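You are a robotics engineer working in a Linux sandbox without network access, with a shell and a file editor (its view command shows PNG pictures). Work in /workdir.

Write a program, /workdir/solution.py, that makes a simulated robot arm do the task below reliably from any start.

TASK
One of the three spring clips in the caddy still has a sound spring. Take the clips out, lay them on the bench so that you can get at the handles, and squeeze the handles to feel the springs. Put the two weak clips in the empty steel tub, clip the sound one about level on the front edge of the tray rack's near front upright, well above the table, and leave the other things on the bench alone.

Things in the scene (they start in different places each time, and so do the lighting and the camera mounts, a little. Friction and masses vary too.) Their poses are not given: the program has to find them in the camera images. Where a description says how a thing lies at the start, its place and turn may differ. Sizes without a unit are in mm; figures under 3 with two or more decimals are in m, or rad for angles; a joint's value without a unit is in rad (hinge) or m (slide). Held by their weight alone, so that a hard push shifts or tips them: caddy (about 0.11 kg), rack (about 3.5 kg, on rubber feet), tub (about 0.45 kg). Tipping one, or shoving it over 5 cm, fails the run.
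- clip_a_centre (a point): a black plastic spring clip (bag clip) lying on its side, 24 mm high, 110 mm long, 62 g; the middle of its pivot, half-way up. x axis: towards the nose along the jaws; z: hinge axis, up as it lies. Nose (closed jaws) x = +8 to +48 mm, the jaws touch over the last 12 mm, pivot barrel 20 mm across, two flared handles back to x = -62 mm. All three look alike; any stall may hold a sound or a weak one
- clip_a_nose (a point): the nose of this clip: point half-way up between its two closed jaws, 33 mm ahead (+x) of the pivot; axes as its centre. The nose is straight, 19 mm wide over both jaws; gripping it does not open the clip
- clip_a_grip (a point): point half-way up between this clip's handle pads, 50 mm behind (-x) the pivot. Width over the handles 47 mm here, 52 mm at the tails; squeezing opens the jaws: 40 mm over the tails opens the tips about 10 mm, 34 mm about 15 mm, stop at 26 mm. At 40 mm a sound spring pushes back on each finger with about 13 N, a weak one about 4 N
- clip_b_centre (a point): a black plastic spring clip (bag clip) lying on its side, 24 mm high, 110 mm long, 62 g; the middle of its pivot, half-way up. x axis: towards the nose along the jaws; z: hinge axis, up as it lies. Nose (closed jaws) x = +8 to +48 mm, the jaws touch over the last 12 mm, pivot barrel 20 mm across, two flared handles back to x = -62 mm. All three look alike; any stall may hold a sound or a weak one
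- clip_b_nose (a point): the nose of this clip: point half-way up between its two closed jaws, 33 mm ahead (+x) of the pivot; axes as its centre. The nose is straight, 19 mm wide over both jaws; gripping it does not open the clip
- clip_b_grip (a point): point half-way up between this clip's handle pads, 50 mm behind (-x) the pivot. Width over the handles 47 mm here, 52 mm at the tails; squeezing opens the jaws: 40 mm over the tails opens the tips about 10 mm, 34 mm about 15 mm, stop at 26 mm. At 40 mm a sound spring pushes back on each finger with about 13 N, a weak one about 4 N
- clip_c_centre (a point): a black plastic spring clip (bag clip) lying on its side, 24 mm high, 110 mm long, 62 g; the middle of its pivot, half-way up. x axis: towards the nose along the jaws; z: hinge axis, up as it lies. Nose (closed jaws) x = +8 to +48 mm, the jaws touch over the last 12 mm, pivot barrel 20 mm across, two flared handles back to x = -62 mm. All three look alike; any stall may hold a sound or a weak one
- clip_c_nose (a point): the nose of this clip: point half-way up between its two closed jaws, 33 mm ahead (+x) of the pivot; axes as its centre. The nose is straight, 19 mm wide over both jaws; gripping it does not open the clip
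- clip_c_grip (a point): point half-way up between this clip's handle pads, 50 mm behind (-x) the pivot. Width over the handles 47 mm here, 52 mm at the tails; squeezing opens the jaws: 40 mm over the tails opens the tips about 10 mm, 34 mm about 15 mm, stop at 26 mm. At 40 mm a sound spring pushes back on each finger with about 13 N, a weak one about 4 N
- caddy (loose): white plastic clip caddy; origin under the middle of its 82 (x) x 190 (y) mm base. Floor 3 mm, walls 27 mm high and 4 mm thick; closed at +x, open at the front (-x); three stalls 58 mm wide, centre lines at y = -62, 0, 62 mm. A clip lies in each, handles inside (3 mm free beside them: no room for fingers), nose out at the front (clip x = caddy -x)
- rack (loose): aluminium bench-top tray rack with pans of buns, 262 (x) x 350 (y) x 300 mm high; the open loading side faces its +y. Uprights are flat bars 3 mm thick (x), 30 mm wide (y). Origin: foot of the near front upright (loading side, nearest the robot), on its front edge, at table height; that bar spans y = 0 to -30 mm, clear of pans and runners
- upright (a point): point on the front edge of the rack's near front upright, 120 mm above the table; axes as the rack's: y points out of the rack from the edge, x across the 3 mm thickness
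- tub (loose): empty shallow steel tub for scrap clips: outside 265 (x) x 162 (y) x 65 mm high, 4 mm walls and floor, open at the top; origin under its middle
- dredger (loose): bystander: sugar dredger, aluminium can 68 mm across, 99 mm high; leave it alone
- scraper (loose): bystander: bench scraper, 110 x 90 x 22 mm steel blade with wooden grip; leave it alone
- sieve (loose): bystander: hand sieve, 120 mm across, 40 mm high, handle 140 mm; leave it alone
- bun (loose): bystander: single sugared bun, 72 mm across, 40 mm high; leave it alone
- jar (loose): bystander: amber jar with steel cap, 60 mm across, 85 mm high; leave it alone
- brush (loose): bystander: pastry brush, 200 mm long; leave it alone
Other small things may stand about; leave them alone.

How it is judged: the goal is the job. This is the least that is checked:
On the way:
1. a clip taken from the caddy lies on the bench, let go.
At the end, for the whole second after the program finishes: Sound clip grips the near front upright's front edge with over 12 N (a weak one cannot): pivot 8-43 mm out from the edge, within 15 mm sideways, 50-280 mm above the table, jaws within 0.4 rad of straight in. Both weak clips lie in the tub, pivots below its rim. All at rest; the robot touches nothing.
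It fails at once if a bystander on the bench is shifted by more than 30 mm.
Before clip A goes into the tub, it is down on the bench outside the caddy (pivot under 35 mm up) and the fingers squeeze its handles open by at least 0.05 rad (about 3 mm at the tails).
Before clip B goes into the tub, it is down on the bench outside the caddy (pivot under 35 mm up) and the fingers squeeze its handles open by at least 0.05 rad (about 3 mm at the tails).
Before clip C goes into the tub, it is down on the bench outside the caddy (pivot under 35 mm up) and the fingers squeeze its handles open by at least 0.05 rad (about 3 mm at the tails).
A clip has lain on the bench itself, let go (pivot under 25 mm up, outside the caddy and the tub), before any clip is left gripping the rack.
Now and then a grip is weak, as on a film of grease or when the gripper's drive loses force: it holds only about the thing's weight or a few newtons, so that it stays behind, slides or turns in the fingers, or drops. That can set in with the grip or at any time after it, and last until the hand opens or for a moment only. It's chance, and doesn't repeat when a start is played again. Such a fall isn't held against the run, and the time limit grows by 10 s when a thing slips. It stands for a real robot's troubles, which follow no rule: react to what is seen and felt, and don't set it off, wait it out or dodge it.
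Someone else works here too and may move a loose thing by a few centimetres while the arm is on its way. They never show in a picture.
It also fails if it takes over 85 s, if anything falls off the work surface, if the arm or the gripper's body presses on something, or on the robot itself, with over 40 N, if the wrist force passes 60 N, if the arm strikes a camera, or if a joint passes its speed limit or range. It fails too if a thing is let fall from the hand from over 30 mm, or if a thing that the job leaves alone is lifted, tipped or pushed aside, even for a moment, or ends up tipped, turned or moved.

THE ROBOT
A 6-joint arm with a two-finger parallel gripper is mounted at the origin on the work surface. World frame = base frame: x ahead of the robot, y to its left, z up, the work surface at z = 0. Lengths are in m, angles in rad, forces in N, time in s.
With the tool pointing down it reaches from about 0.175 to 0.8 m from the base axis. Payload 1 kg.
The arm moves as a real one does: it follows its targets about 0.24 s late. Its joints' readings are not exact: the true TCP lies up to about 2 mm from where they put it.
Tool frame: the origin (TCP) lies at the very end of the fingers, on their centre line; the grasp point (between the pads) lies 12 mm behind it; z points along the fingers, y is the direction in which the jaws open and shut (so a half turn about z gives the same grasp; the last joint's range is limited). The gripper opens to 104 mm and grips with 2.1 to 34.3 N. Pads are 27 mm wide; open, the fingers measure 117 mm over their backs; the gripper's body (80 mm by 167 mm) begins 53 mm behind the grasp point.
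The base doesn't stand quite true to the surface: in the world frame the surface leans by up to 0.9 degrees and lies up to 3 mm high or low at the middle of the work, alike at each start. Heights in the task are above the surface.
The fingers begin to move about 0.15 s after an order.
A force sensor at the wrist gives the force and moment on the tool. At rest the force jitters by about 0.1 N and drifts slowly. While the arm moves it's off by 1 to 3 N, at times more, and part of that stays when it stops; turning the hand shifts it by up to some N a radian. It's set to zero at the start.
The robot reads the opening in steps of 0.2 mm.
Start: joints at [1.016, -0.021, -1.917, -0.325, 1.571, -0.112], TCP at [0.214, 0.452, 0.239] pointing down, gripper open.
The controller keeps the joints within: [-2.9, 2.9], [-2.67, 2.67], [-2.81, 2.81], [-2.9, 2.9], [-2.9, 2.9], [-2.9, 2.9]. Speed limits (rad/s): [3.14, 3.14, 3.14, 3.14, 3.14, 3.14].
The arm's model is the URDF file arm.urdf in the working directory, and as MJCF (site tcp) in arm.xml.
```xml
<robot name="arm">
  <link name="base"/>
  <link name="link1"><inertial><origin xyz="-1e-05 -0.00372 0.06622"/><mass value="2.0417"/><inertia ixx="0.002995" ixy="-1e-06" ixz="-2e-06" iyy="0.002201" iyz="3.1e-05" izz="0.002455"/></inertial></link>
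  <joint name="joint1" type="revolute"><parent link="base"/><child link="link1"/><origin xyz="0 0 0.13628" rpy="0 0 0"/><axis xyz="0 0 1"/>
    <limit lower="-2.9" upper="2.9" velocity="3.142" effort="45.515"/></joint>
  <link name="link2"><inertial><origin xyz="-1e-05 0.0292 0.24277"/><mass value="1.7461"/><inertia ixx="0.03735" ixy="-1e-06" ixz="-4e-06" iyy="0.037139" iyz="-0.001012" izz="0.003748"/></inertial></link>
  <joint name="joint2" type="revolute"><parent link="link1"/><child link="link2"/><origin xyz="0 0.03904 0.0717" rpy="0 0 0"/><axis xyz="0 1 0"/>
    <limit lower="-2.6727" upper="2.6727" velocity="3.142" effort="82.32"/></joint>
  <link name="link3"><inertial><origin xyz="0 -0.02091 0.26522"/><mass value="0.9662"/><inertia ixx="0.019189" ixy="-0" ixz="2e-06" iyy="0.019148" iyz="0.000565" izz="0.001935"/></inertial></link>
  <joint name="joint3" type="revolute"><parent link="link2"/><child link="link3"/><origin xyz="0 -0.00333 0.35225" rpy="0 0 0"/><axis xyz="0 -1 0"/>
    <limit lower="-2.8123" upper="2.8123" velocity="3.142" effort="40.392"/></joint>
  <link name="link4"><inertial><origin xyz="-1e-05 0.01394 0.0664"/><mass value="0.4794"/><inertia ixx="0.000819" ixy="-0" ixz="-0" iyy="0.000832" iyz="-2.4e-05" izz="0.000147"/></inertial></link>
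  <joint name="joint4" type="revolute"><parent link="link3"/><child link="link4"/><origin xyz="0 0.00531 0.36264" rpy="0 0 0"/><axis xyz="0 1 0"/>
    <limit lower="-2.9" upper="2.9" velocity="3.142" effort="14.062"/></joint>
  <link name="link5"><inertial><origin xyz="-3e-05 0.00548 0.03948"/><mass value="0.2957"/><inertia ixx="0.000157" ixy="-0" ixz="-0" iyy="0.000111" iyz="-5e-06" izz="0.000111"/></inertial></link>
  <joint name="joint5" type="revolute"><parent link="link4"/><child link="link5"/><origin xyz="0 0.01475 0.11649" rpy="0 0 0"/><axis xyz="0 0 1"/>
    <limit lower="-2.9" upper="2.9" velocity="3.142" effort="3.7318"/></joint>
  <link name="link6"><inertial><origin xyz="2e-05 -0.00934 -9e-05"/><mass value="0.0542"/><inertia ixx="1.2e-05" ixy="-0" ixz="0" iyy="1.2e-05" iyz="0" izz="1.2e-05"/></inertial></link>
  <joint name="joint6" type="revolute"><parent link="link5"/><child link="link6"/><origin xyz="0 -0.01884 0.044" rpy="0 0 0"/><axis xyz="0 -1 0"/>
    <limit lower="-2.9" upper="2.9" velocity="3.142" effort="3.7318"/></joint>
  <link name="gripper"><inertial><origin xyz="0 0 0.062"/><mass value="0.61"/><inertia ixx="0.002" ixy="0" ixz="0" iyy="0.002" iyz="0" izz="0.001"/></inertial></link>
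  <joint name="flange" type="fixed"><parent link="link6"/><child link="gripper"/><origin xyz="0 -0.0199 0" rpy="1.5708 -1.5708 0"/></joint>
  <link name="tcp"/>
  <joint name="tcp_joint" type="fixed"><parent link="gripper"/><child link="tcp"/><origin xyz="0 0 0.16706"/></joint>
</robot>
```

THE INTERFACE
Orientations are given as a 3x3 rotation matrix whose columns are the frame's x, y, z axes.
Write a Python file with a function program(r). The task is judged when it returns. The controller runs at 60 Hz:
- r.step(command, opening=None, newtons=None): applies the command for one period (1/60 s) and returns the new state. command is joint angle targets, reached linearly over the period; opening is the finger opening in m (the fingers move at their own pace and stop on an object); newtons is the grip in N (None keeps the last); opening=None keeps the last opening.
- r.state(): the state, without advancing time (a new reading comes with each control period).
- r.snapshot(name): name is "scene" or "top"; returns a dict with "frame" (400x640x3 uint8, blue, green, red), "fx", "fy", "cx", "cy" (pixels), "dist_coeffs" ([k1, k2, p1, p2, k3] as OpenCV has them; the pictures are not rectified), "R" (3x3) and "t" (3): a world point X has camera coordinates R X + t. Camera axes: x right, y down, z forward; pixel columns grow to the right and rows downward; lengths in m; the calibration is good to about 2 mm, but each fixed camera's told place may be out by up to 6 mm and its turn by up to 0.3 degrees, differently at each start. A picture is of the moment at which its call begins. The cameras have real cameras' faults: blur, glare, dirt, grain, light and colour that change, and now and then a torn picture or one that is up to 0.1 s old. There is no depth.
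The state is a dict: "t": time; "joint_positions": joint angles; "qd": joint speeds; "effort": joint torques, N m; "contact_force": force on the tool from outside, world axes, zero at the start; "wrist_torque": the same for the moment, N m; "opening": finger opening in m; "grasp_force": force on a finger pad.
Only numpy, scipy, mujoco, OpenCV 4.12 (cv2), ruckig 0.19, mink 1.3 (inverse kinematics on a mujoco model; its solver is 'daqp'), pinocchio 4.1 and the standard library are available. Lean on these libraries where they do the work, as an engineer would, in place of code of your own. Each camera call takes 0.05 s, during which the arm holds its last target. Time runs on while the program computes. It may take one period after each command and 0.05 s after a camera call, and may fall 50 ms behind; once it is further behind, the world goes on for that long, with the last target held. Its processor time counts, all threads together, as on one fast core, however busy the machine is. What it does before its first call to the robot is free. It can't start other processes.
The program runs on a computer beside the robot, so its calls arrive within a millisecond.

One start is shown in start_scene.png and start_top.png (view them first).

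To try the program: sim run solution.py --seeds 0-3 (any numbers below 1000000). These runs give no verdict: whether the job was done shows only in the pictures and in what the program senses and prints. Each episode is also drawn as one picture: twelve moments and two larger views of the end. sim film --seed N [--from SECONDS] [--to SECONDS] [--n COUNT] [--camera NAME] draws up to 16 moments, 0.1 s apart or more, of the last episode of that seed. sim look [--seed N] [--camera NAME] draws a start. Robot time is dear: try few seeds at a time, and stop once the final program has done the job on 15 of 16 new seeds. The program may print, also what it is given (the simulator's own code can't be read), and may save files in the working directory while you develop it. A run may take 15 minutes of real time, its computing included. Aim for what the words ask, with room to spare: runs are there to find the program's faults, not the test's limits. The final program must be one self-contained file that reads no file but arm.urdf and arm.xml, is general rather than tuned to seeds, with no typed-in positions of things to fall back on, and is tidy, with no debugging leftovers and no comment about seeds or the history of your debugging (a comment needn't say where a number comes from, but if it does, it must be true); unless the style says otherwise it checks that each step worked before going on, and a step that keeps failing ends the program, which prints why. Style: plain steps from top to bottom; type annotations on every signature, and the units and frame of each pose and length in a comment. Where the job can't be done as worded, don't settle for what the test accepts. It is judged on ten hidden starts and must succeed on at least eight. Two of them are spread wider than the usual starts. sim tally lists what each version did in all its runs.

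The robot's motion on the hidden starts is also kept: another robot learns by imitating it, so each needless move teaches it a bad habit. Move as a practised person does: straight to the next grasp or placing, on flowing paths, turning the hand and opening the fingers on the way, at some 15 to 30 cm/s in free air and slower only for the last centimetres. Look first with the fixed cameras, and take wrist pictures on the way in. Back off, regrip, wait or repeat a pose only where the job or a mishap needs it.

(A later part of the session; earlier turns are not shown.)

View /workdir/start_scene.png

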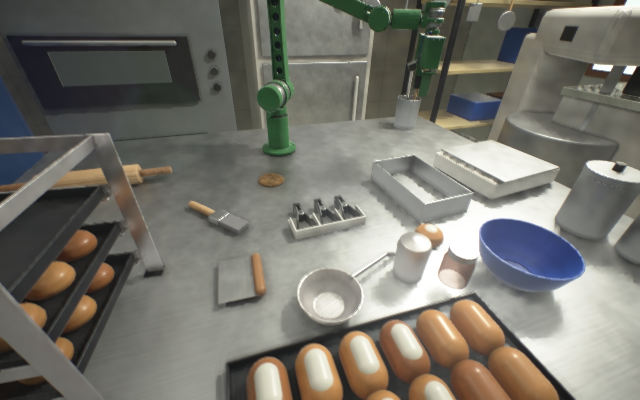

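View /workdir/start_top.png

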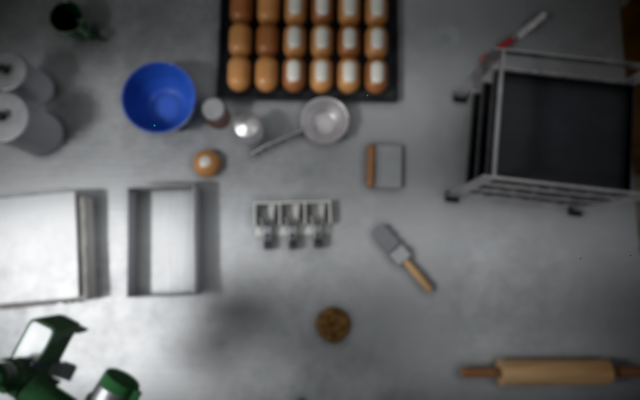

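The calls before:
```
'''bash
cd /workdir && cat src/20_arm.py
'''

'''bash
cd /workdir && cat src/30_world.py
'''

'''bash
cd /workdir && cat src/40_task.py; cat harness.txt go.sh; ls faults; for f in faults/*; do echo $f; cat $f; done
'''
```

```text
# ------------------------------------------------------------------------------------------------
# Moving
# ------------------------------------------------------------------------------------------------
PERIOD = 1 / 60
SPEED, ACCELERATION, JERK = 0.28, 0.8, 5.0  # along a path [m/s, m/s^2, m/s^3]
METRIC = np.array([1, 1, 1, 0.13, 0.2])  # path length [m] per unit of each entry of a hand pose
PAD_DEPTH = 0.012  # from the grasp point to the finger tips [m]
FIRM = 32.0  # grip [N]


def lengths(path: Array) -> Array:
    """Distance along a path of hand poses [m]."""
    return np.r_[0, np.cumsum(np.linalg.norm(np.diff(path, axis=0) * METRIC, axis=1))]


def rounded(corners: Sequence[Array], count: int = 200) -> Array:
    """Evenly spaced hand poses along a polyline with rounded corners."""
    points = [corners[0]] + [b for a, b in zip(corners, corners[1:]) if np.linalg.norm((b - a) * METRIC) > 1e-6]
    legs = np.diff(lengths(np.array(points)))
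    u = np.linspace(0, 1, 16)[:, None]
    pieces = [points[:1]]
    for i in range(1, len(points) - 1):
        a, b = (points[i] + (points[j] - points[i]) * min(0.5, 0.07 / leg)
                for j, leg in ((i - 1, legs[i - 1]), (i + 1, legs[i])))
        pieces.append((1 - u) ** 2 * a + 2 * u * (1 - u) * points[i] + u ** 2 * b)
    path = np.vstack(pieces + [points[-1:]])
    s = lengths(path)
    return np.stack([np.interp(np.linspace(0, s[-1], count), s, column) for column in path.T], 1)


def speed_profile(distance: float, start: float, end: float, limit: float) -> Trajectory:
    """Jerk-limited travel over `distance` [m] between two speeds, below `limit` [m/s]."""
    wish, profile = InputParameter(1), Trajectory(1)
    wish.current_position, wish.target_position = [0.0], [distance]
    wish.current_velocity, wish.target_velocity = [start], [end]
    wish.max_velocity, wish.max_acceleration, wish.max_jerk = [limit], [ACCELERATION], [JERK]
    Ruckig(1).calculate(wish, profile)
    return profile


class Arm:
    """The arm and its fingers, commanded by hand poses in the bench frame."""

    def __init__(self, robot: Any) -> None:
        model = mujoco.MjModel.from_xml_path("arm.xml")
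        self.planned, self.measured = mink.Configuration(model), mink.Configuration(model)
        self.task = mink.FrameTask("tcp", "site", position_cost=1.0, orientation_cost=0.5)
        self.limits = [mink.ConfigurationLimit(model)]
        self.robot = robot
        self.state = robot.state()
        self.planned.update(self.state["joint_positions"])
        self.hand = self.actual()  # the commanded hand pose
        self.speed = 0.0  # along the path [m/s]
        self.stride = np.zeros(5)  # change of the commanded pose per period
        self.trim = np.zeros(5)  # small correction of the goal, blended in while a path is followed
        self.opening, self.newtons = self.state["opening"], FIRM  # orders to the fingers
        self.history = deque([self.state], maxlen=120)

    @property
    def time(self) -> float:
        return self.state["t"]

    def tool(self, ago: float = 0.0) -> tuple[Array, Array]:
        """Measured grasp point [m] and tool axes in the bench frame, now or `ago` [s]."""
        self.measured.update(self.state["joint_positions"] - ago * self.state["qd"])
        tcp = self.measured.get_transform_frame_to_world("tcp", "site")
        axes = BENCH_R.T @ tcp.rotation().as_matrix()
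        return (tcp.translation() - BENCH_T) @ BENCH_R - PAD_DEPTH * axes[:, 2], axes

    def actual(self) -> Array:
        """Measured hand pose."""
        point, axes = self.tool()
        return np.r_[point, np.arctan2(axes[1, 0], axes[0, 0]), np.arcsin(axes[2, 0])]

    def felt(self, key: str, count: int = 3) -> Any:
        """Mean of the last `count` readings of one entry of the state."""
        return np.mean([state[key] for state in list(self.history)[-count:]], 0)

    def jolt(self, key: str = "contact_force") -> Array:
        """Rise of the wrist's force [N] or moment [N m] over the last half second, world axes."""
        return self.felt(key) - np.median([state[key] for state in list(self.history)[-40:]], 0)

    def tick(self) -> None:
        """Send the commanded hand pose and the orders to the fingers for one period."""
        axes = tool_axes(self.hand)
        tcp = BENCH_R @ (self.hand[:3] + PAD_DEPTH * axes[:, 2]) + BENCH_T
        self.task.set_target(mink.SE3.from_rotation_and_translation(mink.SO3.from_matrix(BENCH_R @ axes), tcp))
        for _ in range(2):
            velocity = mink.solve_ik(self.planned, [self.task], PERIOD, "daqp", damping=1e-6, limits=self.limits)
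            self.planned.integrate_inplace(velocity, PERIOD)
        self.state = self.robot.step(self.planned.q, self.opening, self.newtons)
        self.history.append(self.state)

    def wait(self, seconds: float) -> None:
        """Hold the commanded pose."""
        self.speed, end = 0.0, self.time + seconds
        while self.time < end - 1e-6:
            self.tick()

    def fingers(self, opening: float, rate: float) -> None:
        """Take the ordered opening [m] to a new value at `rate` [m/s]; the fingers follow 0.15 s later."""
        while abs(self.opening - opening) > 1e-6:
            self.opening += np.clip(opening - self.opening, -rate * PERIOD, rate * PERIOD)
            self.tick()

    def snapshot(self, name: str) -> dict[str, Any]:
        """A picture. The target stands still meanwhile, so a moving arm is first sent a little ahead."""
        if self.speed > 0.02:
            self.hand = self.hand + 2.5 * self.stride
            self.tick()
        self.state = self.robot.state()
        return self.robot.snapshot(name)

    def follow(self, path: Array, creep: float = 0.0, creep_speed: float = 0.04) -> Iterator[float]:
        """Run along a path, its last `creep` [m] at `creep_speed`; yields the distance left each period."""
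        s = lengths(path)
        quick = s[-1] - creep if s[-1] > creep + 0.005 else 0.0
        join = creep_speed if creep and quick else 0.0
        first = speed_profile(quick, min(self.speed, 0.6 * np.sqrt(ACCELERATION * quick)), join, SPEED)
        second = speed_profile(s[-1] - quick, join, 0.0, creep_speed)
        self.trim, blended = np.zeros(5), np.zeros(5)
        clock, last = 0.0, self.robot.state()["t"]
        while clock < first.duration + second.duration or np.abs((self.trim - blended) * METRIC).max() > 3e-4:
            due = self.robot.state()["t"] + PERIOD
            clock, last = clock + min(due - last, 6 * PERIOD), due
            if clock < first.duration:
                (done,), (self.speed,), _ = first.at_time(clock)
            else:
                (done,), (self.speed,), _ = second.at_time(min(clock - first.duration, second.duration))
                done += quick
            here, ahead = np.array([np.interp([done, done + self.speed * PERIOD], s, column) for column in path.T]).T
            blended += 0.15 * (self.trim - blended)
            self.hand, self.stride = here + blended, ahead - here
            self.tick()
            yield s[-1] - done
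        self.speed = 0.0

    def move(self, *corners: Array) -> None:
        """Run through some hand poses, unwatched."""
        path = rounded([self.hand, *corners])
        if lengths(path)[-1] > 1e-4:
            for _ in self.follow(path):
                pass

    def halt(self) -> None:
        """Stop where the hand really is, rather than where its target has got to."""
        actual = self.actual()
        actual[3] = self.hand[3] + wrap(actual[3] - self.hand[3])
        self.hand, self.speed = actual, 0.0
```

```text
# ------------------------------------------------------------------------------------------------
# What is where
# ------------------------------------------------------------------------------------------------
CELL = 0.004  # [m]
# Middles of the cells of the map of the bench [m, bench frame]: rows along x, columns along y.
GRID = np.stack(np.meshgrid(np.arange(0.12, 0.75, CELL), np.arange(-0.5, 0.5, CELL), 0.005, indexing="ij"), -1)[:, :, 0]
HAND_MARKS = hand_marks()


@dataclass(eq=False)
class Thing:
    """The caddy, the tub or the rack."""
    name: str
    marks: Array
    boxes: Array  # its bulk: rows of (low corner, high corner) [m], own frame
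    pose: Array | None = None  # bench frame
    usual: dict[str, float] = field(default_factory=dict)  # how well its marks have been agreeing, by camera
    restless: bool = False  # it was moved between the last two looks


@dataclass(eq=False)
class Clip:
    """A clip, and what is known of it."""
    name: str
    place: str  # "stall", "heap" (anywhere else with its handles out of reach), "bench", "hand", "tub" or "rack"
    pose: Array  # of its pivot, bench frame
    bottom: float  # height of its underside [m]
    sound: bool | None = None

    @property
    def boxes(self) -> Array:
        """Its bulk: rows of (low corner, high corner) [m], own frame."""
        return np.array([[(TAIL, -0.026, 0), (0, 0.026, CLIP_HEIGHT)],
                         [(0, -0.01, 0), (TIP, 0.01, CLIP_HEIGHT)]]) + self.bottom * Z


def gap(points: Array, things: Sequence[Thing | Clip]) -> Array:
    """Distance [m] from points in the bench frame to the nearest of the things."""
    nearest = np.full(points.shape[:-1], np.inf)
    for thing in things:
        local = within(thing.pose, points)
        for low, high in thing.boxes:
            outside = local - np.clip(local, low, high)
            nearest = np.minimum(nearest, np.einsum("...i,...i", outside, outside))
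    return np.sqrt(nearest)


def on_map(values: Array, points: Array) -> Array:
    """Look up points [m, bench frame] in a map of the bench."""
    cells = np.round((points[..., :2] - GRID[0, 0, :2]) / CELL).astype(int)
    return values[tuple(np.moveaxis(np.clip(cells, 0, np.subtract(values.shape, 1)), -1, 0))]


class World:
    """The cameras, and what they have shown so far."""

    def __init__(self, arm: Arm) -> None:
        self.arm = arm
        self.caddy = Thing("caddy", caddy_marks(), np.array([
            [(-41, -95, 0), (41, 95, 3)], [(-18, -95, 0), (41, 95, 27)]]) / 1000)
        self.tub = Thing("tub", tub_marks(), np.array([[(-133, -81, 0), (133, 81, 65)]]) / 1000)
        self.rack = Thing("rack", rack_marks(), np.array([
            [(-2, -350, 0), (2, 0, 300)], [(260, -350, 0), (264, 0, 300)],
            [(0, -350, 0), (262, -33, 220)], [(0, -350, 275), (262, -19, 300)]]) / 1000)
        self.things = [self.caddy, self.tub, self.rack]
        self.landmarks = [self.caddy, self.rack]  # sharp enough in both cameras to calibrate them by
        self.clips: list[Clip] = []
        self.cameras = self.top, self.scene = [Camera(name, arm.snapshot(name)) for name in ("top", "scene")]
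        self.first_views = [self.look(camera, frames=3) for camera in self.cameras]
        self.sightings: list[tuple[Array, list[Matches]]] = []  # the landmarks in the first views
        self.anchors: list[Matches] = []  # the hand, whenever it was seen at rest
        self.clutter = np.zeros(GRID.shape[:2], bool)  # map of all else that lies on the bench

    def look(self, camera: Camera, frames: int = 1) -> View:
        """A fresh picture; the median of several is free of grain and tears."""
        pictures = [self.arm.snapshot(camera.name)["frame"] for _ in range(frames)]
        return View(camera, np.sort(pictures, 0)[frames // 2] if frames > 1 else pictures[0])

    def obstacles(self, but: Clip | None = None) -> list[Thing | Clip]:
        return [*self.things, *(clip for clip in self.clips if clip is not but and clip.place != "hand")]

    def spot(self, thing: Thing, centre: Vector, span: Vector, step: Vector) -> tuple[Array, Array]:
        """Poses of a thing as the top and the scene camera first saw it; the arguments are as for `search`."""
        top, scene = self.first_views
        options, still = [], np.zeros((1, 2))
        for guess in search([top], thing.marks, centre, span, step, count=3):
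            above, _ = fit([top], thing.marks, guess)
            guess, = search([scene], thing.marks, above, (0.027, 0.021, 0.06), (0.003, 0.003, 0.02))
            beside, _ = fit([scene], thing.marks, guess)
            evidence = (2 * top.votes(thing.marks, above, still) + scene.votes(thing.marks, beside, still)) / 3
            options.append((evidence[0], above, beside))
        evidence, above, beside = max(options, key=lambda option: option[0])
        print("  spot", thing.name, np.round([o[0] for o in options], 2)) #DEV
        if evidence < 0.4:
            raise Failure(f"cannot find the {thing.name}")
        return above, beside

    def survey(self) -> None:
        """Find the caddy, the rack and the tub, make the cameras agree, and map the rest."""
        top, _ = views = self.first_views
        # Each is sought all over its part of the arm's reach: the middle, the right or the left.
        seen = [self.spot(self.caddy, (0.52, 0.0, 0), (0.22, 0.32, 0.96), (0.005, 0.005, 0.06)),
                self.spot(self.rack, (0.47, -0.34, 0), (0.26, 0.28, 0.6), (0.006, 0.006, 0.04))]
        for _ in range(3):
            self.sightings = [(poses[0], [view.match(thing.marks, pose, 2) for view, pose in zip(views, poses)])
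                              for thing, poses in zip(self.landmarks, seen)]
            self.caddy.pose, self.rack.pose = calibrate(self.cameras, self.sightings, [])
            seen = [(thing.pose, thing.pose) for thing in self.landmarks]
        _, guess = self.spot(self.tub, (0.44, 0.28, 0), (0.26, 0.26, 0.7), (0.006, 0.006, 0.05))
        self.tub.pose, _ = fit(views, self.tub.marks, guess)
        for thing in self.things:
            thing.usual = {view.camera.name: fit([view], thing.marks, thing.pose)[1] for view in views}
        self.clips = [Clip(name, "stall", np.r_[put(self.caddy.pose, [*stall, 0])[:2], self.caddy.pose[2] + np.pi],
                           CADDY_FLOOR) for name, stall in zip(("right", "middle", "left"), STALLS)]
        smooth = cv2.GaussianBlur(np.log(top.frame.astype(np.float32) + 25), (0, 0), 1.3)
        edges = np.hypot(cv2.Sobel(smooth, -1, 1, 0), cv2.Sobel(smooth, -1, 0, 1)).max(2) / 8
        edges = cv2.remap(edges, self.top.project(GRID).astype(np.float32), None, cv2.INTER_LINEAR, borderValue=1.0)
        unexplained = (edges > 0.022) & (gap(GRID, self.obstacles()) > 0.014)
        self.clutter = binary_opening(unexplained, np.ones((2, 2)))

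    def room(self, but: Clip) -> Array:
        """Map of the distance [m] to the nearest thing on the bench, leaving out one clip."""
        blocked = self.clutter | (gap(GRID, self.obstacles(but)) < 0.004)
        return CELL * cv2.distanceTransform((~blocked).astype(np.uint8), cv2.DIST_L2, 5)

    def shift(self, thing: Thing, pose: Array) -> None:
        """Give a thing a new pose; the clips in it or on it go along."""
        for clip in self.clips:
            if clip.place == ("stall" if thing is self.caddy else thing.name):
                pivot = put(pose, within(thing.pose, [*clip.pose[:2], 0]))
                clip.pose = np.r_[pivot[:2], clip.pose[2] + pose[2] - thing.pose[2]]
        thing.pose = pose

    def track(self, things: Sequence[Thing], views: Sequence[View]) -> None:
        """Update poses from fresh pictures of both cameras, in case someone has moved a thing."""
        for thing in things:
            usual = np.mean(list(thing.usual.values()))
            pose, quality = fit(views, thing.marks, thing.pose)
            if quality < 0.7 * usual or np.linalg.norm((pose - thing.pose)[:2]) > 0.004:
                guess, = search(views, thing.marks, thing.pose, (0.06, 0.06, 0.32), (0.004, 0.004, 0.04))
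                moved, better = fit(views, thing.marks, guess)
                print(f"  t={self.arm.time:.2f} search {thing.name} {np.round(1000*(moved-thing.pose),1)} q {quality:.2f}->{better:.2f}/{usual:.2f}") #DEV
                if better > quality:
                    pose, quality = moved, better
            if np.abs(pose-thing.pose)[:2].max()>.002: print(f"  t={self.arm.time:.2f} track {thing.name} {np.round(1000*(pose-thing.pose),1)} q {quality:.2f}/{usual:.2f}") #DEV
            if quality > 0.55 * usual:
                thing.restless = np.linalg.norm((pose - thing.pose)[:2]) > 0.004
                self.shift(thing, pose)

    def glance(self, things: Sequence[Thing], scene: View, closely: bool) -> None:
        """Check things against a picture of the scene camera; track those that seem to have been moved.

        With `closely`, the first of them is tracked in any case.
        """
        suspects = list(things[:closely])
        for thing in things[closely:]:
            pose, quality = fit([scene], thing.marks, thing.pose)
            if thing.restless or quality < 0.7 * thing.usual["scene"] or np.linalg.norm((pose - thing.pose)[:2]) > 0.004:
                print(f"  t={self.arm.time:.2f} suspect {thing.name} {np.round(1000*(pose-thing.pose),1)} q {quality:.2f}/{thing.usual['scene']:.2f}") #DEV
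                suspects.append(thing)
            else:
                thing.usual["scene"] += 0.3 * (quality - thing.usual["scene"])
        if suspects:
            self.track(suspects, [self.look(self.top), scene])

    def take_stock(self) -> list[View]:
        """With the arm at rest: tie the cameras to the hand as they see it, and update the things."""
        views = [self.look(camera) for camera in self.cameras]
        point, axes = self.arm.tool()
        marks = HAND_MARKS.copy()
        marks[:, :KIND] = (marks[:, :KIND].reshape(-1, 3) @ axes.T).reshape(len(marks), -1)
        marks[:, MID] += point
        for view in views:
            sight = (view.camera.eye - point) / np.linalg.norm(view.camera.eye - point)
            edge_on = np.any(marks[:, FACING], 1) & (marks[:, FACING] @ sight < 0.3)
            self.anchors.append(view.match(marks[~edge_on], np.zeros(3), 3, arm=True))
        poses = calibrate(self.cameras, self.sightings, self.anchors)
        for thing, new, (old, _) in zip(self.landmarks, poses, self.sightings):
            self.shift(thing, thing.pose + new - old)
        print(f"  t={self.arm.time:.2f} calib {np.round(1000*(poses[1]-self.sightings[1][0]),1)}") #DEV
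        self.sightings = [(new, found) for new, (_, found) in zip(poses, self.sightings)]
        self.track(self.things, views)
        return views

    def droop(self, scene: View, turn: float) -> float:
        """How far a clip held by its handles has turned down in the fingers [rad]; 0 unless that is plain to see.

        `turn` is the yaw of the hand less the yaw of the clip.
        """
        angles = np.arange(-0.3, 1.7, 0.1)
        c, s = np.cos(angles)[:, None, None], np.sin(angles)[:, None, None]
        contrast = np.zeros(len(angles))
        for age in (0.0, 0.05, 0.1):  # the picture may be this old [s]
            point, axes = self.arm.tool(age)
            ahead, across, down = np.cos(turn) * axes[:, 0], axes[:, 1], axes[:, 2]
            sight = (self.scene.eye - point) / np.linalg.norm(self.scene.eye - point)
            if abs(ahead @ sight) > 0.65:  # end on
                return 0.0
            # A dark bar 35 to 90 mm from the grasp point: its near flank against what lies above and below.
            line = point + np.linspace(0.035, 0.09, 14)[:, None] * (c * ahead + s * down)
            under, near = c * down - s * ahead, 0.012 * across * np.sign(across @ sight)
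            upper, lower, above, below = (scene.brightness(line + depth * under + side * near).mean(1)
                                          for depth, side in ((-0.001, 1), (0.01, 1), (-0.017, -1), (0.023, 1)))
            contrast = np.maximum(contrast, np.minimum(above - upper, below - lower))
        level = contrast[np.abs(angles) < 0.15].max()
        if level < contrast.max(): print(f"  t={self.arm.time:.2f} droop {angles[np.argmax(contrast)]:.1f} {contrast.max():.2f} vs {level:.2f}") #DEV
        return angles[np.argmax(contrast)] if contrast.max() > max(0.2, level + 0.12) else 0.0

    def find(self, clip: Clip, near: Array) -> bool:
        """Look for a lost clip round a point [m, bench frame], and note how it lies."""
        views = [self.look(camera, frames=3) for camera in self.cameras]
        self.track(self.things, views)
        others = [other for other in self.clips if other is not clip]
        options = []
        for edgewise, marks in ((False, flat_clip_marks()), (True, edgewise_clip_marks())):
            for guess in search(views, marks, [*near[:2], 0], (0.18, 0.18, np.pi), (0.004, 0.004, 0.09), count=10):
                pose, _ = fit(views, marks, guess)
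                spine = put(pose, np.linspace((-0.03, 0, 0.012), (0.044, 0, 0.012), 16))
                # Away from the caddy, a clip makes its place darker than it was at first.
                darker = np.mean([np.mean(old.brightness(spine) - new.brightness(spine)) - np.log(old.grey.mean() / new.grey.mean())
                                  for old, new in zip(self.first_views, views)])
                new = darker > 0.1 or gap(spine, [self.caddy]).min() < 0.012
                if new and np.median(gap(spine, others)) > 0.008:
                    options.append((np.mean([view.votes(marks, pose, np.zeros((1, 2))) for view in views]), edgewise, pose, darker))
        print("  find", [(round(float(q), 2), int(e), p.round(3).tolist(), round(float(d), 2)) for q, e, p, d in sorted(options, key=lambda o: -o[0])[:4]]) #DEV
        evidence, edgewise, pose, _ = max(options, key=lambda option: option[0], default=(0.0, False, clip.pose, 0))
        if evidence < 0.5:
            return False
        clip.place, clip.pose, clip.bottom = "edge" if edgewise else "heap", pose, 0.0
        return True
```

```text
# ------------------------------------------------------------------------------------------------
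# The job
# ------------------------------------------------------------------------------------------------
UP = np.array([0, 0, 1.0, 0, 0])  # as a change of the hand's pose
INNER_REACH = 0.295  # at the bench, the elbow's limit keeps the hand this far from the base axis [m]
MARGIN = 0.014  # wanted between the hand, or its load, and anything it passes [m]
NOSE_OPENING, HANDLE_OPENING = 0.052, 0.074  # [m]
GRASP_HEIGHT = 0.016  # of the grasp point above a clip's underside [m]
SOUND_FORCE = 7.0  # with the handles squeezed to 40 mm, a sound spring pushes harder than this [N]
HANG_OUT, HANG_HEIGHT = 0.025, 0.135  # the hung clip's pivot: out from the edge, above the bench [m]
TRIES = 5


def ring(x0: float, x1: float, y: float, z: float) -> Array:
    """Points [m] round the rectangle x0..x1, -y..y at height z, all four given in mm."""
    xs, ys = np.linspace(x0, x1, int((x1 - x0) / 9) + 2), np.linspace(-y, y, int(y / 8) + 2)
    return np.array([(a, b, z) for a in xs for b in (-y, y)] + [(a, b, z) for a in (x0, x1) for b in ys]) / 1000


# The hand's body, finger carriages, side box and wrist [m], from the grasp point along the tool's axes.
BODY = np.vstack([ring(-24, 24, 84, z) for z in (-73, -116, -160)]
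                 + [ring(-20, 20, 62, -53), ring(-57, -24, 22, -56), ring(-28, 28, 28, -220)])
# A clip with its jaws open, and the patch of bench that it and the open fingers need [m], clip's frame.
CLIP_OUTLINE = np.array([(x, s * y, z) for x, y in ((48, 20), (24, 14), (0, 10), (-30, 18), (-62, 26))
                         for s in (-1, 1) for z in (0, 24)]) / 1000
CLIP_PATCH = np.array([(x, y, 0) for x in (48, 20, -8, -36, -64) for y in (-45, -15, 15, 45)]) / 1000


class Mishap(Exception):
    """A clip has slipped, or is not where it should be."""


class Bump(Mishap):
    """The hand, or the clip in it, has met something."""


@dataclass
class Grasp:
    """How the hand takes a clip."""
    along: float  # place of the grasp point on the clip's x axis [m]
    turn: float  # yaw of the hand less yaw of the clip: 0 or pi
    pitch: float = 0.0  # of the hand [rad]
    width: float = 0.0  # opening while it holds the clip [m]
    taken_at: Array | None = None  # hand pose at which the fingers closed
    taken_from: str = ""  # the clip's place before that

    @classmethod
    def of(cls, pose: Array, along: float) -> Grasp:
        """The grasp on a clip at `pose` that keeps the last joint well inside its range."""
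        easy = min(0.6, np.arctan2(pose[1], pose[0]) + 1.0)
        return cls(along, 0.0 if abs(wrap(pose[2] - easy)) < np.pi / 2 else np.pi)

    @property
    def height(self) -> float:
        """Of the grasp point above the clip's underside, with the pads' lowest corner 4 mm up [m]."""
        return GRASP_HEIGHT + max(0.0, PAD_DEPTH * (np.cos(self.pitch) - 1) + 0.0135 * abs(np.sin(self.pitch)))

    def hand(self, pose: Array, bottom: float) -> Array:
        """Hand pose for a clip at `pose` with its underside `bottom` [m] above the bench."""
        point = put(pose, [self.along, 0, bottom + self.height])
        first_joint = np.arctan2(point[1], point[0]) - np.arcsin(0.056 / np.hypot(*point[:2]))
        return np.r_[point, first_joint + np.clip(wrap(pose[2] + self.turn - first_joint), -2.85, 2.85), self.pitch]

    def load(self) -> Array:
        """The held clip's outline [m], from the grasp point along the tool's axes."""
        return (CLIP_OUTLINE - [self.along, 0, self.height]) @ tool_axes(np.array([0, 0, 0, self.turn, self.pitch]))


def forwards(yaw: float) -> Array:
    """Unit step along the bench in the direction `yaw`, as a change of the hand's pose."""
    return np.array([np.cos(yaw), np.sin(yaw), 0, 0, 0])


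class Job:
    """The steps of the job."""

    def __init__(self, robot: Any) -> None:
        self.arm = Arm(robot)
        self.world = World(self.arm)
        self.grasp: Grasp | None = None  # while a clip is held
        self.way_out = 0 * UP  # first leg of the next move: clear of what the hand has just let go [m]
        self.astride = False  # the open fingers are still on either side of the clip just let go
        self.rest_width = 0.0  # opening at which the handles last squeezed began to push back [m]

    # -- Getting about -----------------------------------------------------------------------------

    def clearance(self, hands: Array, things: Sequence[Thing | Clip]) -> Array:
        """Least distance [m] from the hand and its load to the things, for each hand pose."""
        held = self.grasp.load() if self.grasp else ring(-14, 14, 44, 12)
        return gap(hands[:, None, :3] + np.vstack([BODY, held]) @ tool_axes(hands).transpose(0, 2, 1), things).min(1)

    def route(self, goal: Array, way_out: Array, way_in: Array) -> Array:
        """A path to `goal` with the given first and last legs, bent up or off the rack if it must be."""
        start, off_rack = self.arm.hand, forwards(self.world.rack.pose[2] + np.pi / 2)
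        best, best_room = None, -1.0
        for rise, early, late in sorted(itertools.product((0, 0.02, 0.05), (0, 0.04, 0.09), (0, 0.04, 0.09)), key=sum):
            a, b = start + way_out, goal + way_in
            a[2], b[2] = np.minimum([a[2] + rise, b[2] + rise * (way_in[2] > 0)], max(a[2], b[2]) + rise)
            path = rounded([start, a, a + early * off_rack, b + late * off_rack, b, goal])
            s = lengths(path)
            middle = path[(s > np.linalg.norm(way_out)) & (s < s[-1] - np.linalg.norm(way_in))]
            if len(middle) == 0:
                return path
            room = self.clearance(middle[::1 + len(middle) // 16], self.world.obstacles()).min()
            if room > best_room + 0.002:
                best, best_room = path, room
            if room > MARGIN:
                break
        if rise or early or late: print(f"  t={self.arm.time:.2f} route {rise} {early} {late} room {best_room:.3f}") #DEV
        return best

    def reach(self, aim: Callable[[], Array], way_in: Array, watch: Sequence[Thing] = (),
              opening: float | None = None, creep: float = 0.0) -> None:
        """Go to the hand pose that `aim` gives, by the last leg `way_in` [m], watching things and the grip.

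        The fingers take the `opening` [m] on the way, and the last `creep` [m] are slow.
        """
        arm, world = self.arm, self.world
        last_leg = np.linalg.norm(way_in)
        for _ in range(TRIES):
            goal = aim()
            path = self.route(goal, self.way_out, way_in)
            length = lengths(path)[-1]
            clear_at = length - np.linalg.norm(self.way_out) - 0.05
            looks = [left for left in (0.025, 0.06, 0.13, 0.22) if watch and left < length - 0.02]
            self.way_out, self.astride = 0 * UP, False
            for left in arm.follow(path, creep):
                if opening and left < max(clear_at, last_leg):
                    arm.opening = opening
                self.check_touch(3.5 if left < creep else 9.0)
                if looks and left < looks[-1]:
                    looks.pop()
                    scene = world.look(world.scene)
                    self.check_seat(scene)
                    world.glance(watch, scene, closely=not looks)
                    arm.trim = aim() - goal
                    if np.linalg.norm(arm.trim * METRIC) > 0.006:
                        self.way_out = way_in * max(0.0, 1 - left / last_leg)
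                        break
            else:
                return
        raise Failure("the target will not keep still")

    def check_touch(self, limit: float) -> None:
        """Stop if the grip gives way, or if the wrist feels a jolt of over `limit` [N]."""
        arm, grasp = self.arm, self.grasp
        if grasp and abs(arm.felt("opening") - grasp.width) > 0.004:
            raise Mishap("it slipped in the fingers")
        # A clip that is well on its way by the nose is best laid down as planned, even from a weak grip.
        if grasp and arm.felt("grasp_force") < FIRM / 2 and (grasp.along < 0 or self.barely_lifted()):
            raise Mishap("the grip went weak")
        if np.linalg.norm(arm.jolt()) > limit:
            arm.halt()
            raise Bump("the hand met something")

    def check_seat(self, scene: View) -> None:
        """Stop if a clip held by its handles is seen to have turned in the fingers."""
        if self.grasp and self.grasp.along < 0 and self.world.droop(scene, self.grasp.turn):
            raise Mishap("it turned in the fingers")

    def settle(self, seconds: float, limit: float = 9.0) -> None:
        """Let the arm catch up with its target, still feeling for a jolt of over `limit` [N]."""
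        for _ in range(round(seconds / PERIOD)):
            self.arm.tick()
            self.check_touch(limit)

    def firm(self, narrowest: float, widest: float) -> bool:
        """Wait for the closing fingers; True if they grip firmly at an opening in the given range [m]."""
        arm, end = self.arm, self.arm.time + 0.4
        while arm.time < end:
            arm.tick()
            if arm.felt("grasp_force", 2) > 0.8 * FIRM:
                return narrowest < arm.state["opening"] < widest
        return False

    def hold(self, clip: Clip, grasp: Grasp, way_out: Array) -> None:
        """Note that the clip is in the hand, and by which first leg [m] it is to leave."""
        self.grasp = replace(grasp, width=self.arm.state["opening"], taken_at=self.arm.hand, taken_from=clip.place)
        clip.place, self.way_out, self.astride = "hand", way_out, False

    def let_go(self, clip: Clip, place: str, pose: Array, bottom: float) -> None:
        """Note that the clip is out of the hand, at `pose` with its underside `bottom` [m] up."""
        clip.place, clip.pose, clip.bottom = place, pose, bottom
        self.grasp = None

    # -- From the caddy to the bench ---------------------------------------------------------------

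    def nose_grasp(self, clip: Clip) -> Grasp:
        """A grasp on the nose, leaned no more than is needed to keep the hand's body off the rack."""
        grasps = [replace(Grasp.of(clip.pose, NOSE), pitch=pitch) for pitch in (0, .15, -.15, .3, -.3, .45, -.45, .6, -.6)]
        hands = np.array([grasp.hand(clip.pose, clip.bottom) for grasp in grasps])
        return grasps[np.argmax(np.minimum(self.clearance(hands, [self.world.rack]), MARGIN))]

    def take_by_nose(self, clip: Clip) -> None:
        """Grip a clip's nose."""
        arm, world = self.arm, self.world
        grasp = self.nose_grasp(clip)

        def aim() -> Array:
            nonlocal grasp
            if self.clearance(grasp.hand(clip.pose, clip.bottom)[None], [world.rack])[0] < MARGIN / 2:
                grasp = self.nose_grasp(clip)
            return grasp.hand(clip.pose, clip.bottom)

        if not self.astride:
            self.reach(aim, 0.06 * UP, [world.caddy, world.rack], NOSE_OPENING)
            self.settle(0.1)
        for _ in range(2):
            arm.fingers(0.005, 0.15)
            world.take_stock()
            if self.firm(0.015, 0.023):
                grasp.along = np.clip(within(clip.pose, arm.hand[:3])[0], NOSE - 0.01, NOSE + 0.01)
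                self.hold(clip, grasp, 0.055 * UP + 0.05 * (clip.place == "stall") * forwards(clip.pose[2]))
                print(f"t={arm.time:.2f} nose pitch {grasp.pitch} along {grasp.along:.4f} w {arm.state['opening']:.4f}") #DEV
                return
            missed = not 0.015 < arm.state["opening"] < 0.023
            arm.fingers(NOSE_OPENING, 0.3)
            if missed:
                break
        raise Mishap("no firm grip on its nose")

    def free_spot(self, clip: Clip) -> Array:
        """Pose on the bench for the held clip: near the hand and the tub, with room for the fingers."""
        world, hand, grasp = self.world, self.arm.hand, self.grasp
        room = world.room(but=clip)
        pivots = GRID[::2, ::2][room[::2, ::2] > 0.04]
        pivots = pivots[(within(world.caddy.pose, pivots)[:, 0] < -0.06) & (np.hypot(*(pivots - hand[:3]).T[:2]) < 0.35)]
        options = []
        for hand_yaw in np.arange(-0.3, 1.9, 0.26):
            axes = spin(hand_yaw - grasp.turn)
            free = on_map(room, pivots[:, None] + CLIP_PATCH @ axes.T).min(1)
            held, nose, grip = ((pivots + along * axes[:, 0])[:, :2] for along in (grasp.along, NOSE, GRIP))
            cost = (np.hypot(*(held - hand[:2]).T) + 0.3 * np.hypot(*(grip - world.tub.pose[:2]).T)
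                    + 0.03 * (abs(hand_yaw - hand[3]) + abs(np.pi / 2 - hand_yaw)) + 5 * np.maximum(0.03 - free, 0))
            cost[(free < 0.006) | (np.minimum(np.hypot(*nose.T), np.hypot(*grip.T)) < INNER_REACH)] = np.inf
            options += [(cost[i], np.r_[pivots[i, :2], hand_yaw - grasp.turn])
                        for i in np.argsort(cost)[:25:3] if cost[i] < np.inf]
        tall = [world.rack, *(other for other in world.clips if other.place == "rack")]
        for _, spot in sorted(options, key=lambda option: option[0]):
            hands = np.array([grasp.hand(spot, 0.0), Grasp(GRIP, grasp.turn).hand(spot, 0.0)])
            if gap(hands[:, None, :3] + BODY @ tool_axes(hands).transpose(0, 2, 1), tall).min() > 2 * MARGIN:
                print("  spot", spot.round(3), on_map(room, put(spot, CLIP_PATCH)).min().round(3)) #DEV
                return spot
        raise Failure("there is no free spot on the bench")

    def lay_down(self, clip: Clip) -> None:
        """Lay the held clip on the bench and let go."""
        grasp, spot = self.grasp, self.free_spot(clip)
        self.reach(lambda: grasp.hand(spot, 0.0005), 0.045 * UP)
        self.settle(0.18)
        self.let_go(clip, "bench", spot, 0.0)
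        self.arm.opening, self.astride = HANDLE_OPENING, True
        self.arm.wait(0.12)

    # -- Feeling the spring ------------------------------------------------------------------------

    def squeeze(self, clip: Clip) -> None:
        """Squeeze the handles of a clip on the bench to their stop, feeling the spring, and keep hold."""
        arm, world = self.arm, self.world
        grasp = Grasp.of(clip.pose, GRIP)
        if self.astride:
            grasp.turn = abs(wrap(arm.hand[3] - clip.pose[2])).round() and np.pi
            arm.move(grasp.hand(clip.pose, 0.0))
        else:
            self.reach(lambda: grasp.hand(clip.pose, 0.0), 0.06 * UP, opening=HANDLE_OPENING)
        self.astride = False
        arm.wait(0.05)
        for _ in range(2):
            began = arm.time
            arm.fingers(0.057, 0.3)
            arm.fingers(0.02, 0.055)
            world.take_stock()
            firm = self.firm(0.022, 0.03)
            widths, forces = np.array([(s["opening"], s["grasp_force"]) for s in arm.history if s["t"] > began]).T
            felt = forces[(0.036 < widths) & (widths < 0.044)]
            if firm and len(felt) and np.median(felt) > 1.0:
                break
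< truncated lines 278-308 >
... pose(), TUB_FLOOR)
        arm.fingers(0.066, 0.2)
        arm.wait(0.1)
        self.way_out = 0.1 * UP
        print(f"t={arm.time:.2f} tub") #DEV

    def hanging_pose(self, aside: float = 0.0) -> Array:
        """Pose of a clip on the near front upright, `aside` [m] off its middle along the rack's x."""
        rack = self.world.rack
        return np.r_[put(rack.pose, [aside, HANG_OUT, 0])[:2], rack.pose[2] - np.pi / 2]

    def would_be_in_the_way(self) -> bool:
        """Would a clip on the upright be in the hand's way at a clip that is still in the caddy?"""
        hung = Clip("", "rack", self.hanging_pose(), HANG_HEIGHT - CLIP_HEIGHT / 2)
        return any(self.clearance(Grasp.of(clip.pose, NOSE).hand(clip.pose, clip.bottom)[None], [hung])[0] < MARGIN
                   for clip in self.world.clips if clip.place == "stall")

    def leave_lying(self, clip: Clip) -> None:
        """Let go of the clip that has just been squeezed."""
        self.let_go(clip, "bench", clip.pose, 0.0)
        self.arm.fingers(HANDLE_OPENING, 0.1)
        self.arm.wait(0.1)

    def hang(self, clip: Clip) -> None:
        """Slide the held clip's open jaws over the upright's edge, and let them close on it."""
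        arm, world, grasp = self.arm, self.world, self.grasp
        bottom, aside = HANG_HEIGHT - CLIP_HEIGHT / 2, 0.0
        for _ in range(3):
            out = forwards(world.rack.pose[2] + np.pi / 2)
            try:
                self.reach(lambda: grasp.hand(self.hanging_pose(aside), bottom), 0.075 * out, [world.rack], creep=0.028)
                self.settle(0.15, 3.5)
                home = True
            except Bump:
                # A jolt near the end only means that the jaws are as far on as they will go.
                home = within(world.rack.pose, arm.hand[:3])[1] + grasp.along < HANG_OUT + 0.008
                # Otherwise the moment about the tool's axis tells which jaw has met the edge.
                side, push, _ = arm.jolt() @ spin(world.rack.pose[2])
                aside += 0.007 * np.sign(arm.jolt("wrist_torque")[2] - (TIP - grasp.along) * side) * (push > 2)
                print(f"  t={arm.time:.2f} bump home {home} side {side:.2f} push {push:.2f} aside {aside:.4f}") #DEV
            if home:
                self.check_seat(world.look(world.scene))
                print(f"t={arm.time:.2f} rack") #DEV
                if self.jaws_hold():
                    self.let_go(clip, "rack", self.hanging_pose(), bottom)
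                    arm.fingers(HANDLE_OPENING, 0.2)
                    arm.wait(0.1)
                    self.way_out = 0.05 * out
                    return
            print("The jaws have missed the upright." if home else "A jaw has met the upright's edge.")
            before = world.rack.pose
            arm.move(arm.hand + 0.04 * out)
            arm.wait(0.35)
            self.check_seat(world.take_stock()[1])
            if np.linalg.norm((world.rack.pose - before)[:2]) > 0.006:
                aside = 0.0
        raise Mishap("it will not go on the upright")

    def jaws_hold(self) -> bool:
        """Ease the handles almost open. Jaws that close on the bar take the spring's force off the fingers."""
        arm = self.arm
        arm.opening = arm.state["opening"]
        arm.fingers(self.rest_width - 0.0012, 0.045)
        arm.wait(0.3)
        print(f"  jaws {arm.state['opening']:.4f} {arm.felt('grasp_force'):.1f}") #DEV
        if arm.felt("grasp_force") < SOUND_FORCE / 2 and abs(arm.state["opening"] - arm.opening) < 0.002:
            return True
        arm.fingers(0.02, 0.1)
        if not self.firm(0.022, 0.03):
            raise Mishap("it slipped at the upright")
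        return False

    # -- After a mishap ----------------------------------------------------------------------------

    def recover(self, clip: Clip) -> None:
        """Set the clip down if it is still in the fingers, then find where it lies."""
        arm, world = self.arm, self.world
        near = arm.tool()[0]
        at_rack = within(world.rack.pose, near)[1] < 0.12 and near[2] > 0.1
        self.way_out = 0.06 * at_rack * forwards(world.rack.pose[2] + np.pi / 2)
        arm.halt()
        arm.wait(0.25)
        if self.grasp and arm.felt("grasp_force") > 0.3 and arm.state["opening"] > self.grasp.width - 0.004:
            if self.barely_lifted():
                self.put_back(clip)
                return
            self.set_down(clip)
            near = arm.tool()[0]
        if self.grasp:
            arm.opening = NOSE_OPENING if self.grasp.along > 0 else HANDLE_OPENING
        self.grasp, self.astride = None, False
        arm.wait(0.2)
        for swing in (0.6, -0.5):
            # To clear the view, the hand waits above the bench, swung about the base to one side.
            aside = np.r_[0.32 * forwards(np.arctan2(near[1], near[0]) + swing)[:2], 0.17, arm.hand[3], 0]
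            if self.clearance(aside[None], [world.rack])[0] > 2 * MARGIN:
                self.way_out = self.way_out + max(0.0, 0.1 - arm.hand[2]) * UP
                self.reach(lambda: aside, 0 * UP)
                arm.wait(0.2)
                if world.find(clip, near):
                    self.note_place(clip)
                    return
        raise Failure(f"cannot find the {clip.name} clip again")

    def barely_lifted(self) -> bool:
        """Is the hand still close to where it took the clip that it holds?"""
        return np.linalg.norm((self.arm.actual() - self.grasp.taken_at)[:3]) < 0.025

    def put_back(self, clip: Clip) -> None:
        """Return the held clip to where it lay, and open the fingers for a fresh grip."""
        arm, grasp = self.arm, self.grasp
        arm.move(grasp.taken_at)
        arm.wait(0.2)
        self.let_go(clip, grasp.taken_from, clip.pose, clip.bottom)
        arm.fingers(NOSE_OPENING if grasp.along > 0 else HANDLE_OPENING, 0.15)
        arm.wait(0.15)
        self.astride = True

    def set_down(self, clip: Clip) -> None:
        """Lower a clip that may be dangling, on an arc about its free end, so that it comes to lie flat."""
        arm, grasp = self.arm, self.grasp
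        goal = grasp.hand(spot := self.free_spot(clip), 0.002)
        arc = [goal]
        if np.hypot(*(arm.hand - goal)[:2]) > 0.02 or arm.hand[2] > 0.08:
            # High enough for a dangling clip to pass over the things on the way.
            high = 0.17 if gap(arm.hand[:3] * [1, 1, 0], [self.world.tub]) < 0.05 else 0.135
            start, free_end = arm.hand + self.way_out, -0.05 * np.sign(grasp.along) * forwards(spot[2])
            arc = [start, start + max(0.0, high - start[2]) * UP, goal + free_end + (high - goal[2]) * UP,
                   goal + free_end + 0.09 * UP, goal + 0.06 * UP, goal]
        for left in arm.follow(rounded([arm.hand, *arc]), creep=0.11, creep_speed=0.1):
            if left < 0.15:  # a lighter hold lets it swing level
                arm.newtons, arm.opening = (6.0, arm.opening) if grasp.along > 0 else (FIRM, 0.044)
            if arm.felt("contact_force")[2] > 15:
                arm.halt()
                break
        arm.wait(0.2)
        arm.newtons, self.way_out = FIRM, 0 * UP

    def note_place(self, clip: Clip) -> None:
        """Decide from a found clip's pose how it is to be taken next."""
        world = self.world
        pivot = np.r_[clip.pose[:2], 0.001]
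        fingers = put(clip.pose, [(GRIP + x, y, 0) for x in (-0.014, 0.014) for y in (-0.044, 0.044)])
        in_caddy = gap(put(clip.pose, [(0, 0, 0.001), (GRIP, 0, 0.001)]), [world.caddy]).min() == 0
        if gap(pivot, [world.tub]) == 0:
            clip.place, clip.bottom = "tub" if clip.sound is False else "heap", TUB_FLOOR
        elif in_caddy:
            clip.place, clip.bottom = "stall", CADDY_FLOOR
        elif (on_map(world.room(but=clip), fingers).min() > 0.003 and np.hypot(*fingers.mean(0)[:2]) > INNER_REACH
              and self.clearance(Grasp.of(clip.pose, GRIP).hand(clip.pose, 0.0)[None], [world.rack])[0] > MARGIN / 2):
            clip.place = "bench"
        else:
            clip.place = "heap"
        print(f"t={self.arm.time:.2f} found {clip.place} {clip.pose.round(3)}") #DEV

    # -- The whole of it ---------------------------------------------------------------------------

    def deal_with(self, clip: Clip) -> bool:
        """Take a clip out, feel its spring and put it where it belongs. False if it has to wait on the bench."""
        for _ in range(TRIES):
            try:
                if clip.place in ("stall", "heap"):
                    self.take_by_nose(clip)
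                    self.lay_down(clip)
                self.squeeze(clip)
                if not clip.sound:
                    self.scrap(clip)
                elif self.would_be_in_the_way():
                    self.leave_lying(clip)
                    return False
                else:
                    self.hang(clip)
            except Mishap as mishap:
                print(f"Trouble with the {clip.name} clip: {mishap}.")
                print(f"  t={self.arm.time:.2f} {self.arm.jolt().round(1)} {self.arm.state['opening']} {self.arm.state['grasp_force']}") #DEV
                self.recover(clip)
            if clip.place in ("tub", "rack"):
                return True
        raise Failure(f"the {clip.name} clip keeps slipping")


def program(r: Any) -> None:
    """Do the job with the robot `r`."""
    job = Job(r)
    try:
        job.world.survey()
        print("survey", r.state()["t"], [(t.pose.round(3).tolist(), np.round(list(t.usual.values()), 2).tolist()) for t in job.world.things]) #DEV
        waiting = [clip for clip in job.world.clips if not job.deal_with(clip)]
        for clip in waiting:
            job.deal_with(clip)
        if sum(clip.sound for clip in job.world.clips) != 1:
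            raise Failure("the springs did not feel like one sound and two weak ones")
        job.arm.move(job.arm.hand + job.way_out)
        print("Done: the sound clip is on the upright and the weak ones are in the tub.")
    except Failure as failure:
        print(f"Stopped: {failure}.")
    job.arm.wait(0.3)


_program = program
def program(r):
    import pickle, traceback, time
    class P:
        steps=[]; shots=[]
        def state(self): return LIE(r.state())
        def step(self,q,o=None,n=None):
            o,n=FAULT(self,o,n)
            s=r.step(q,o,n); self.steps.append((np.array(q),o,n,s)); return LIE(s)
        def snapshot(self,name):
            s=r.state(); d=r.snapshot(name); self.shots.append((name,s,d)); return d
    p=P()
    try: _program(p); p.snapshot('top'); p.snapshot('scene')
    except Exception: print(traceback.format_exc())
    pickle.dump((p.steps,p.shots),open('logs/last_%s.pkl'%TAG,'wb'))
FAULTS={}   # firm grip number -> (delay, kind, seconds)
_F=dict(n=0,on=False,t0=0,act=None,lie=False,o=0,w=0)
def LIE(s): return dict(s,grasp_force=32.) if _F['lie'] and s['grasp_force']>1 else s
def FAULT(p,o,n):
    F=_F
    if not p.steps: return o,n
    s=p.steps[-1][3]
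    if not F['on'] and s['grasp_force']>25 and o<.021: F.update(on=True,n=F['n']+1,t0=s['t'],o=o,w=s['opening'],act=None)
    if F['on'] and o>.047: F.update(on=False,lie=False)
    f=FAULTS.get(F['n']); F['lie']=False
    if F['on'] and f and f[0]<s['t']-F['t0']<f[0]+f[2]:
        if not F['act']: F['act']=1; print('   ### fault',f,'at',round(s['t'],2))
        if f[1]=='drop': return .06,n
        if f[1]=='slide': return (o,2.1) if s['t']-F['t0']<f[0]+.25 else (.06,n)
        if f[1]=='weak': return o,2.1
        if f[1]=='grease': F['lie']=True; return o,(2.1 if F['w']<.021 else 5.2)
    return o,n
#!/bin/bash
# usage: go.sh seed... ; one harnessed run per seed, four at a time
one(){ s=$1; (cat src/*.py harness.txt; echo "TAG='$s'"; [ -n "$FAULT" ] && cat faults/$s) > logs/dev_$s.py; sim run logs/dev_$s.py --seeds $s > logs/out_$s.txt 2>&1; }
export -f one
printf '%s\n' "$@" | xargs -P ${PAR:-3} -I{} bash -c 'one {}'
for s in "$@"; do cat logs/out_$s.txt; done
11
12
13
15
6
7
9
faults/11

def _program(r):
    job=Job(r); w=job.world; w.survey(); rng=np.random.default_rng(int(TAG))
    for k,clip in enumerate(w.clips):
        try:
            job.take_by_nose(clip); job.lay_down(clip); job.squeeze(clip)
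            g=job.grasp; goal=job.arm.hand.copy(); goal[:4]=[(.36,-.17,.13,1.5),(.34,.16,.12,1.6),(.4,.03,.09,.8)][k]
            job.reach(lambda:goal,0*UP); job.arm.wait(.3)
        except Mishap as e:
            print('trouble',e,job.arm.time)
        try: job.recover(clip)
        except Failure as e: print(e); clip.place='bench'; clip.pose=np.array([0.1,.5,0]); job.way_out=0*UP
FAULTS={2:(0.75,'slide',9),3:(0.8,'slide',9),5:(0.6,'slide',9)}
faults/12

def _program(r):
    job=Job(r); w=job.world; w.survey(); rng=np.random.default_rng(int(TAG))
    for k,clip in enumerate(w.clips):
        try:
            job.take_by_nose(clip); job.lay_down(clip); job.squeeze(clip)
            g=job.grasp; goal=job.arm.hand.copy(); goal[:4]=[(.36,-.17,.13,1.5),(.34,.16,.12,1.6),(.4,.03,.09,.8)][k]
            job.reach(lambda:goal,0*UP); job.arm.wait(.3)
        except Mishap as e:
            print('trouble',e,job.arm.time)
        try: job.recover(clip)
        except Failure as e: print(e); clip.place='bench'; clip.pose=np.array([0.1,.5,0]); job.way_out=0*UP
FAULTS={2:(0.75,'slide',9),3:(0.5,'slide',9),5:(0.6,'slide',9)}
faults/13

def _program(r):
    job=Job(r); w=job.world; w.survey(); rng=np.random.default_rng(int(TAG))
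    for k,clip in enumerate(w.clips):
        try:
            job.take_by_nose(clip); job.lay_down(clip); job.squeeze(clip)
            g=job.grasp; goal=job.arm.hand.copy(); goal[:4]=[(.36,-.17,.13,1.5),(.34,.16,.12,1.6),(.4,.03,.09,.8)][k]
            job.reach(lambda:goal,0*UP); job.arm.wait(.3)
        except Mishap as e:
            print('trouble',e,job.arm.time)
        try: job.recover(clip)
        except Failure as e: print(e); clip.place='bench'; clip.pose=np.array([0.1,.5,0]); job.way_out=0*UP
FAULTS={2:(0.75,'slide',9),3:(0.6,'slide',9),5:(0.6,'slide',9)}
faults/15

def _program(r):
    job=Job(r); w=job.world; w.survey(); rng=np.random.default_rng(int(TAG))
    for k,clip in enumerate(w.clips):
        try:
            job.take_by_nose(clip); job.lay_down(clip); job.squeeze(clip)
            g=job.grasp; goal=job.arm.hand.copy(); goal[:4]=[(.36,-.17,.13,1.5),(.34,.16,.12,1.6),(.4,.03,.09,.8)][k]
            job.reach(lambda:goal,0*UP); job.arm.wait(.3)
        except Mishap as e:
            print('trouble',e,job.arm.time)
        try: job.recover(clip)
        except Failure as e: print(e); clip.place='bench'; clip.pose=np.array([0.1,.5,0]); job.way_out=0*UP
FAULTS={2:(0.75,'slide',9),3:(0.8,'slide',9),5:(0.6,'slide',9)}
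faults/6
FAULTS={1:(0.0,'drop',9),3:(1.0,'drop',9),5:(1.0,'drop',9)}
faults/7
FAULTS={1:(0.2,'weak',9),2:(0.5,'weak',9),4:(0.9,'weak',9)}
faults/9
FAULTS={1:(0.,'grease',9),2:(0.3,'grease',9),4:(1.0,'drop',9),5:(0.6,'drop',9)}
```

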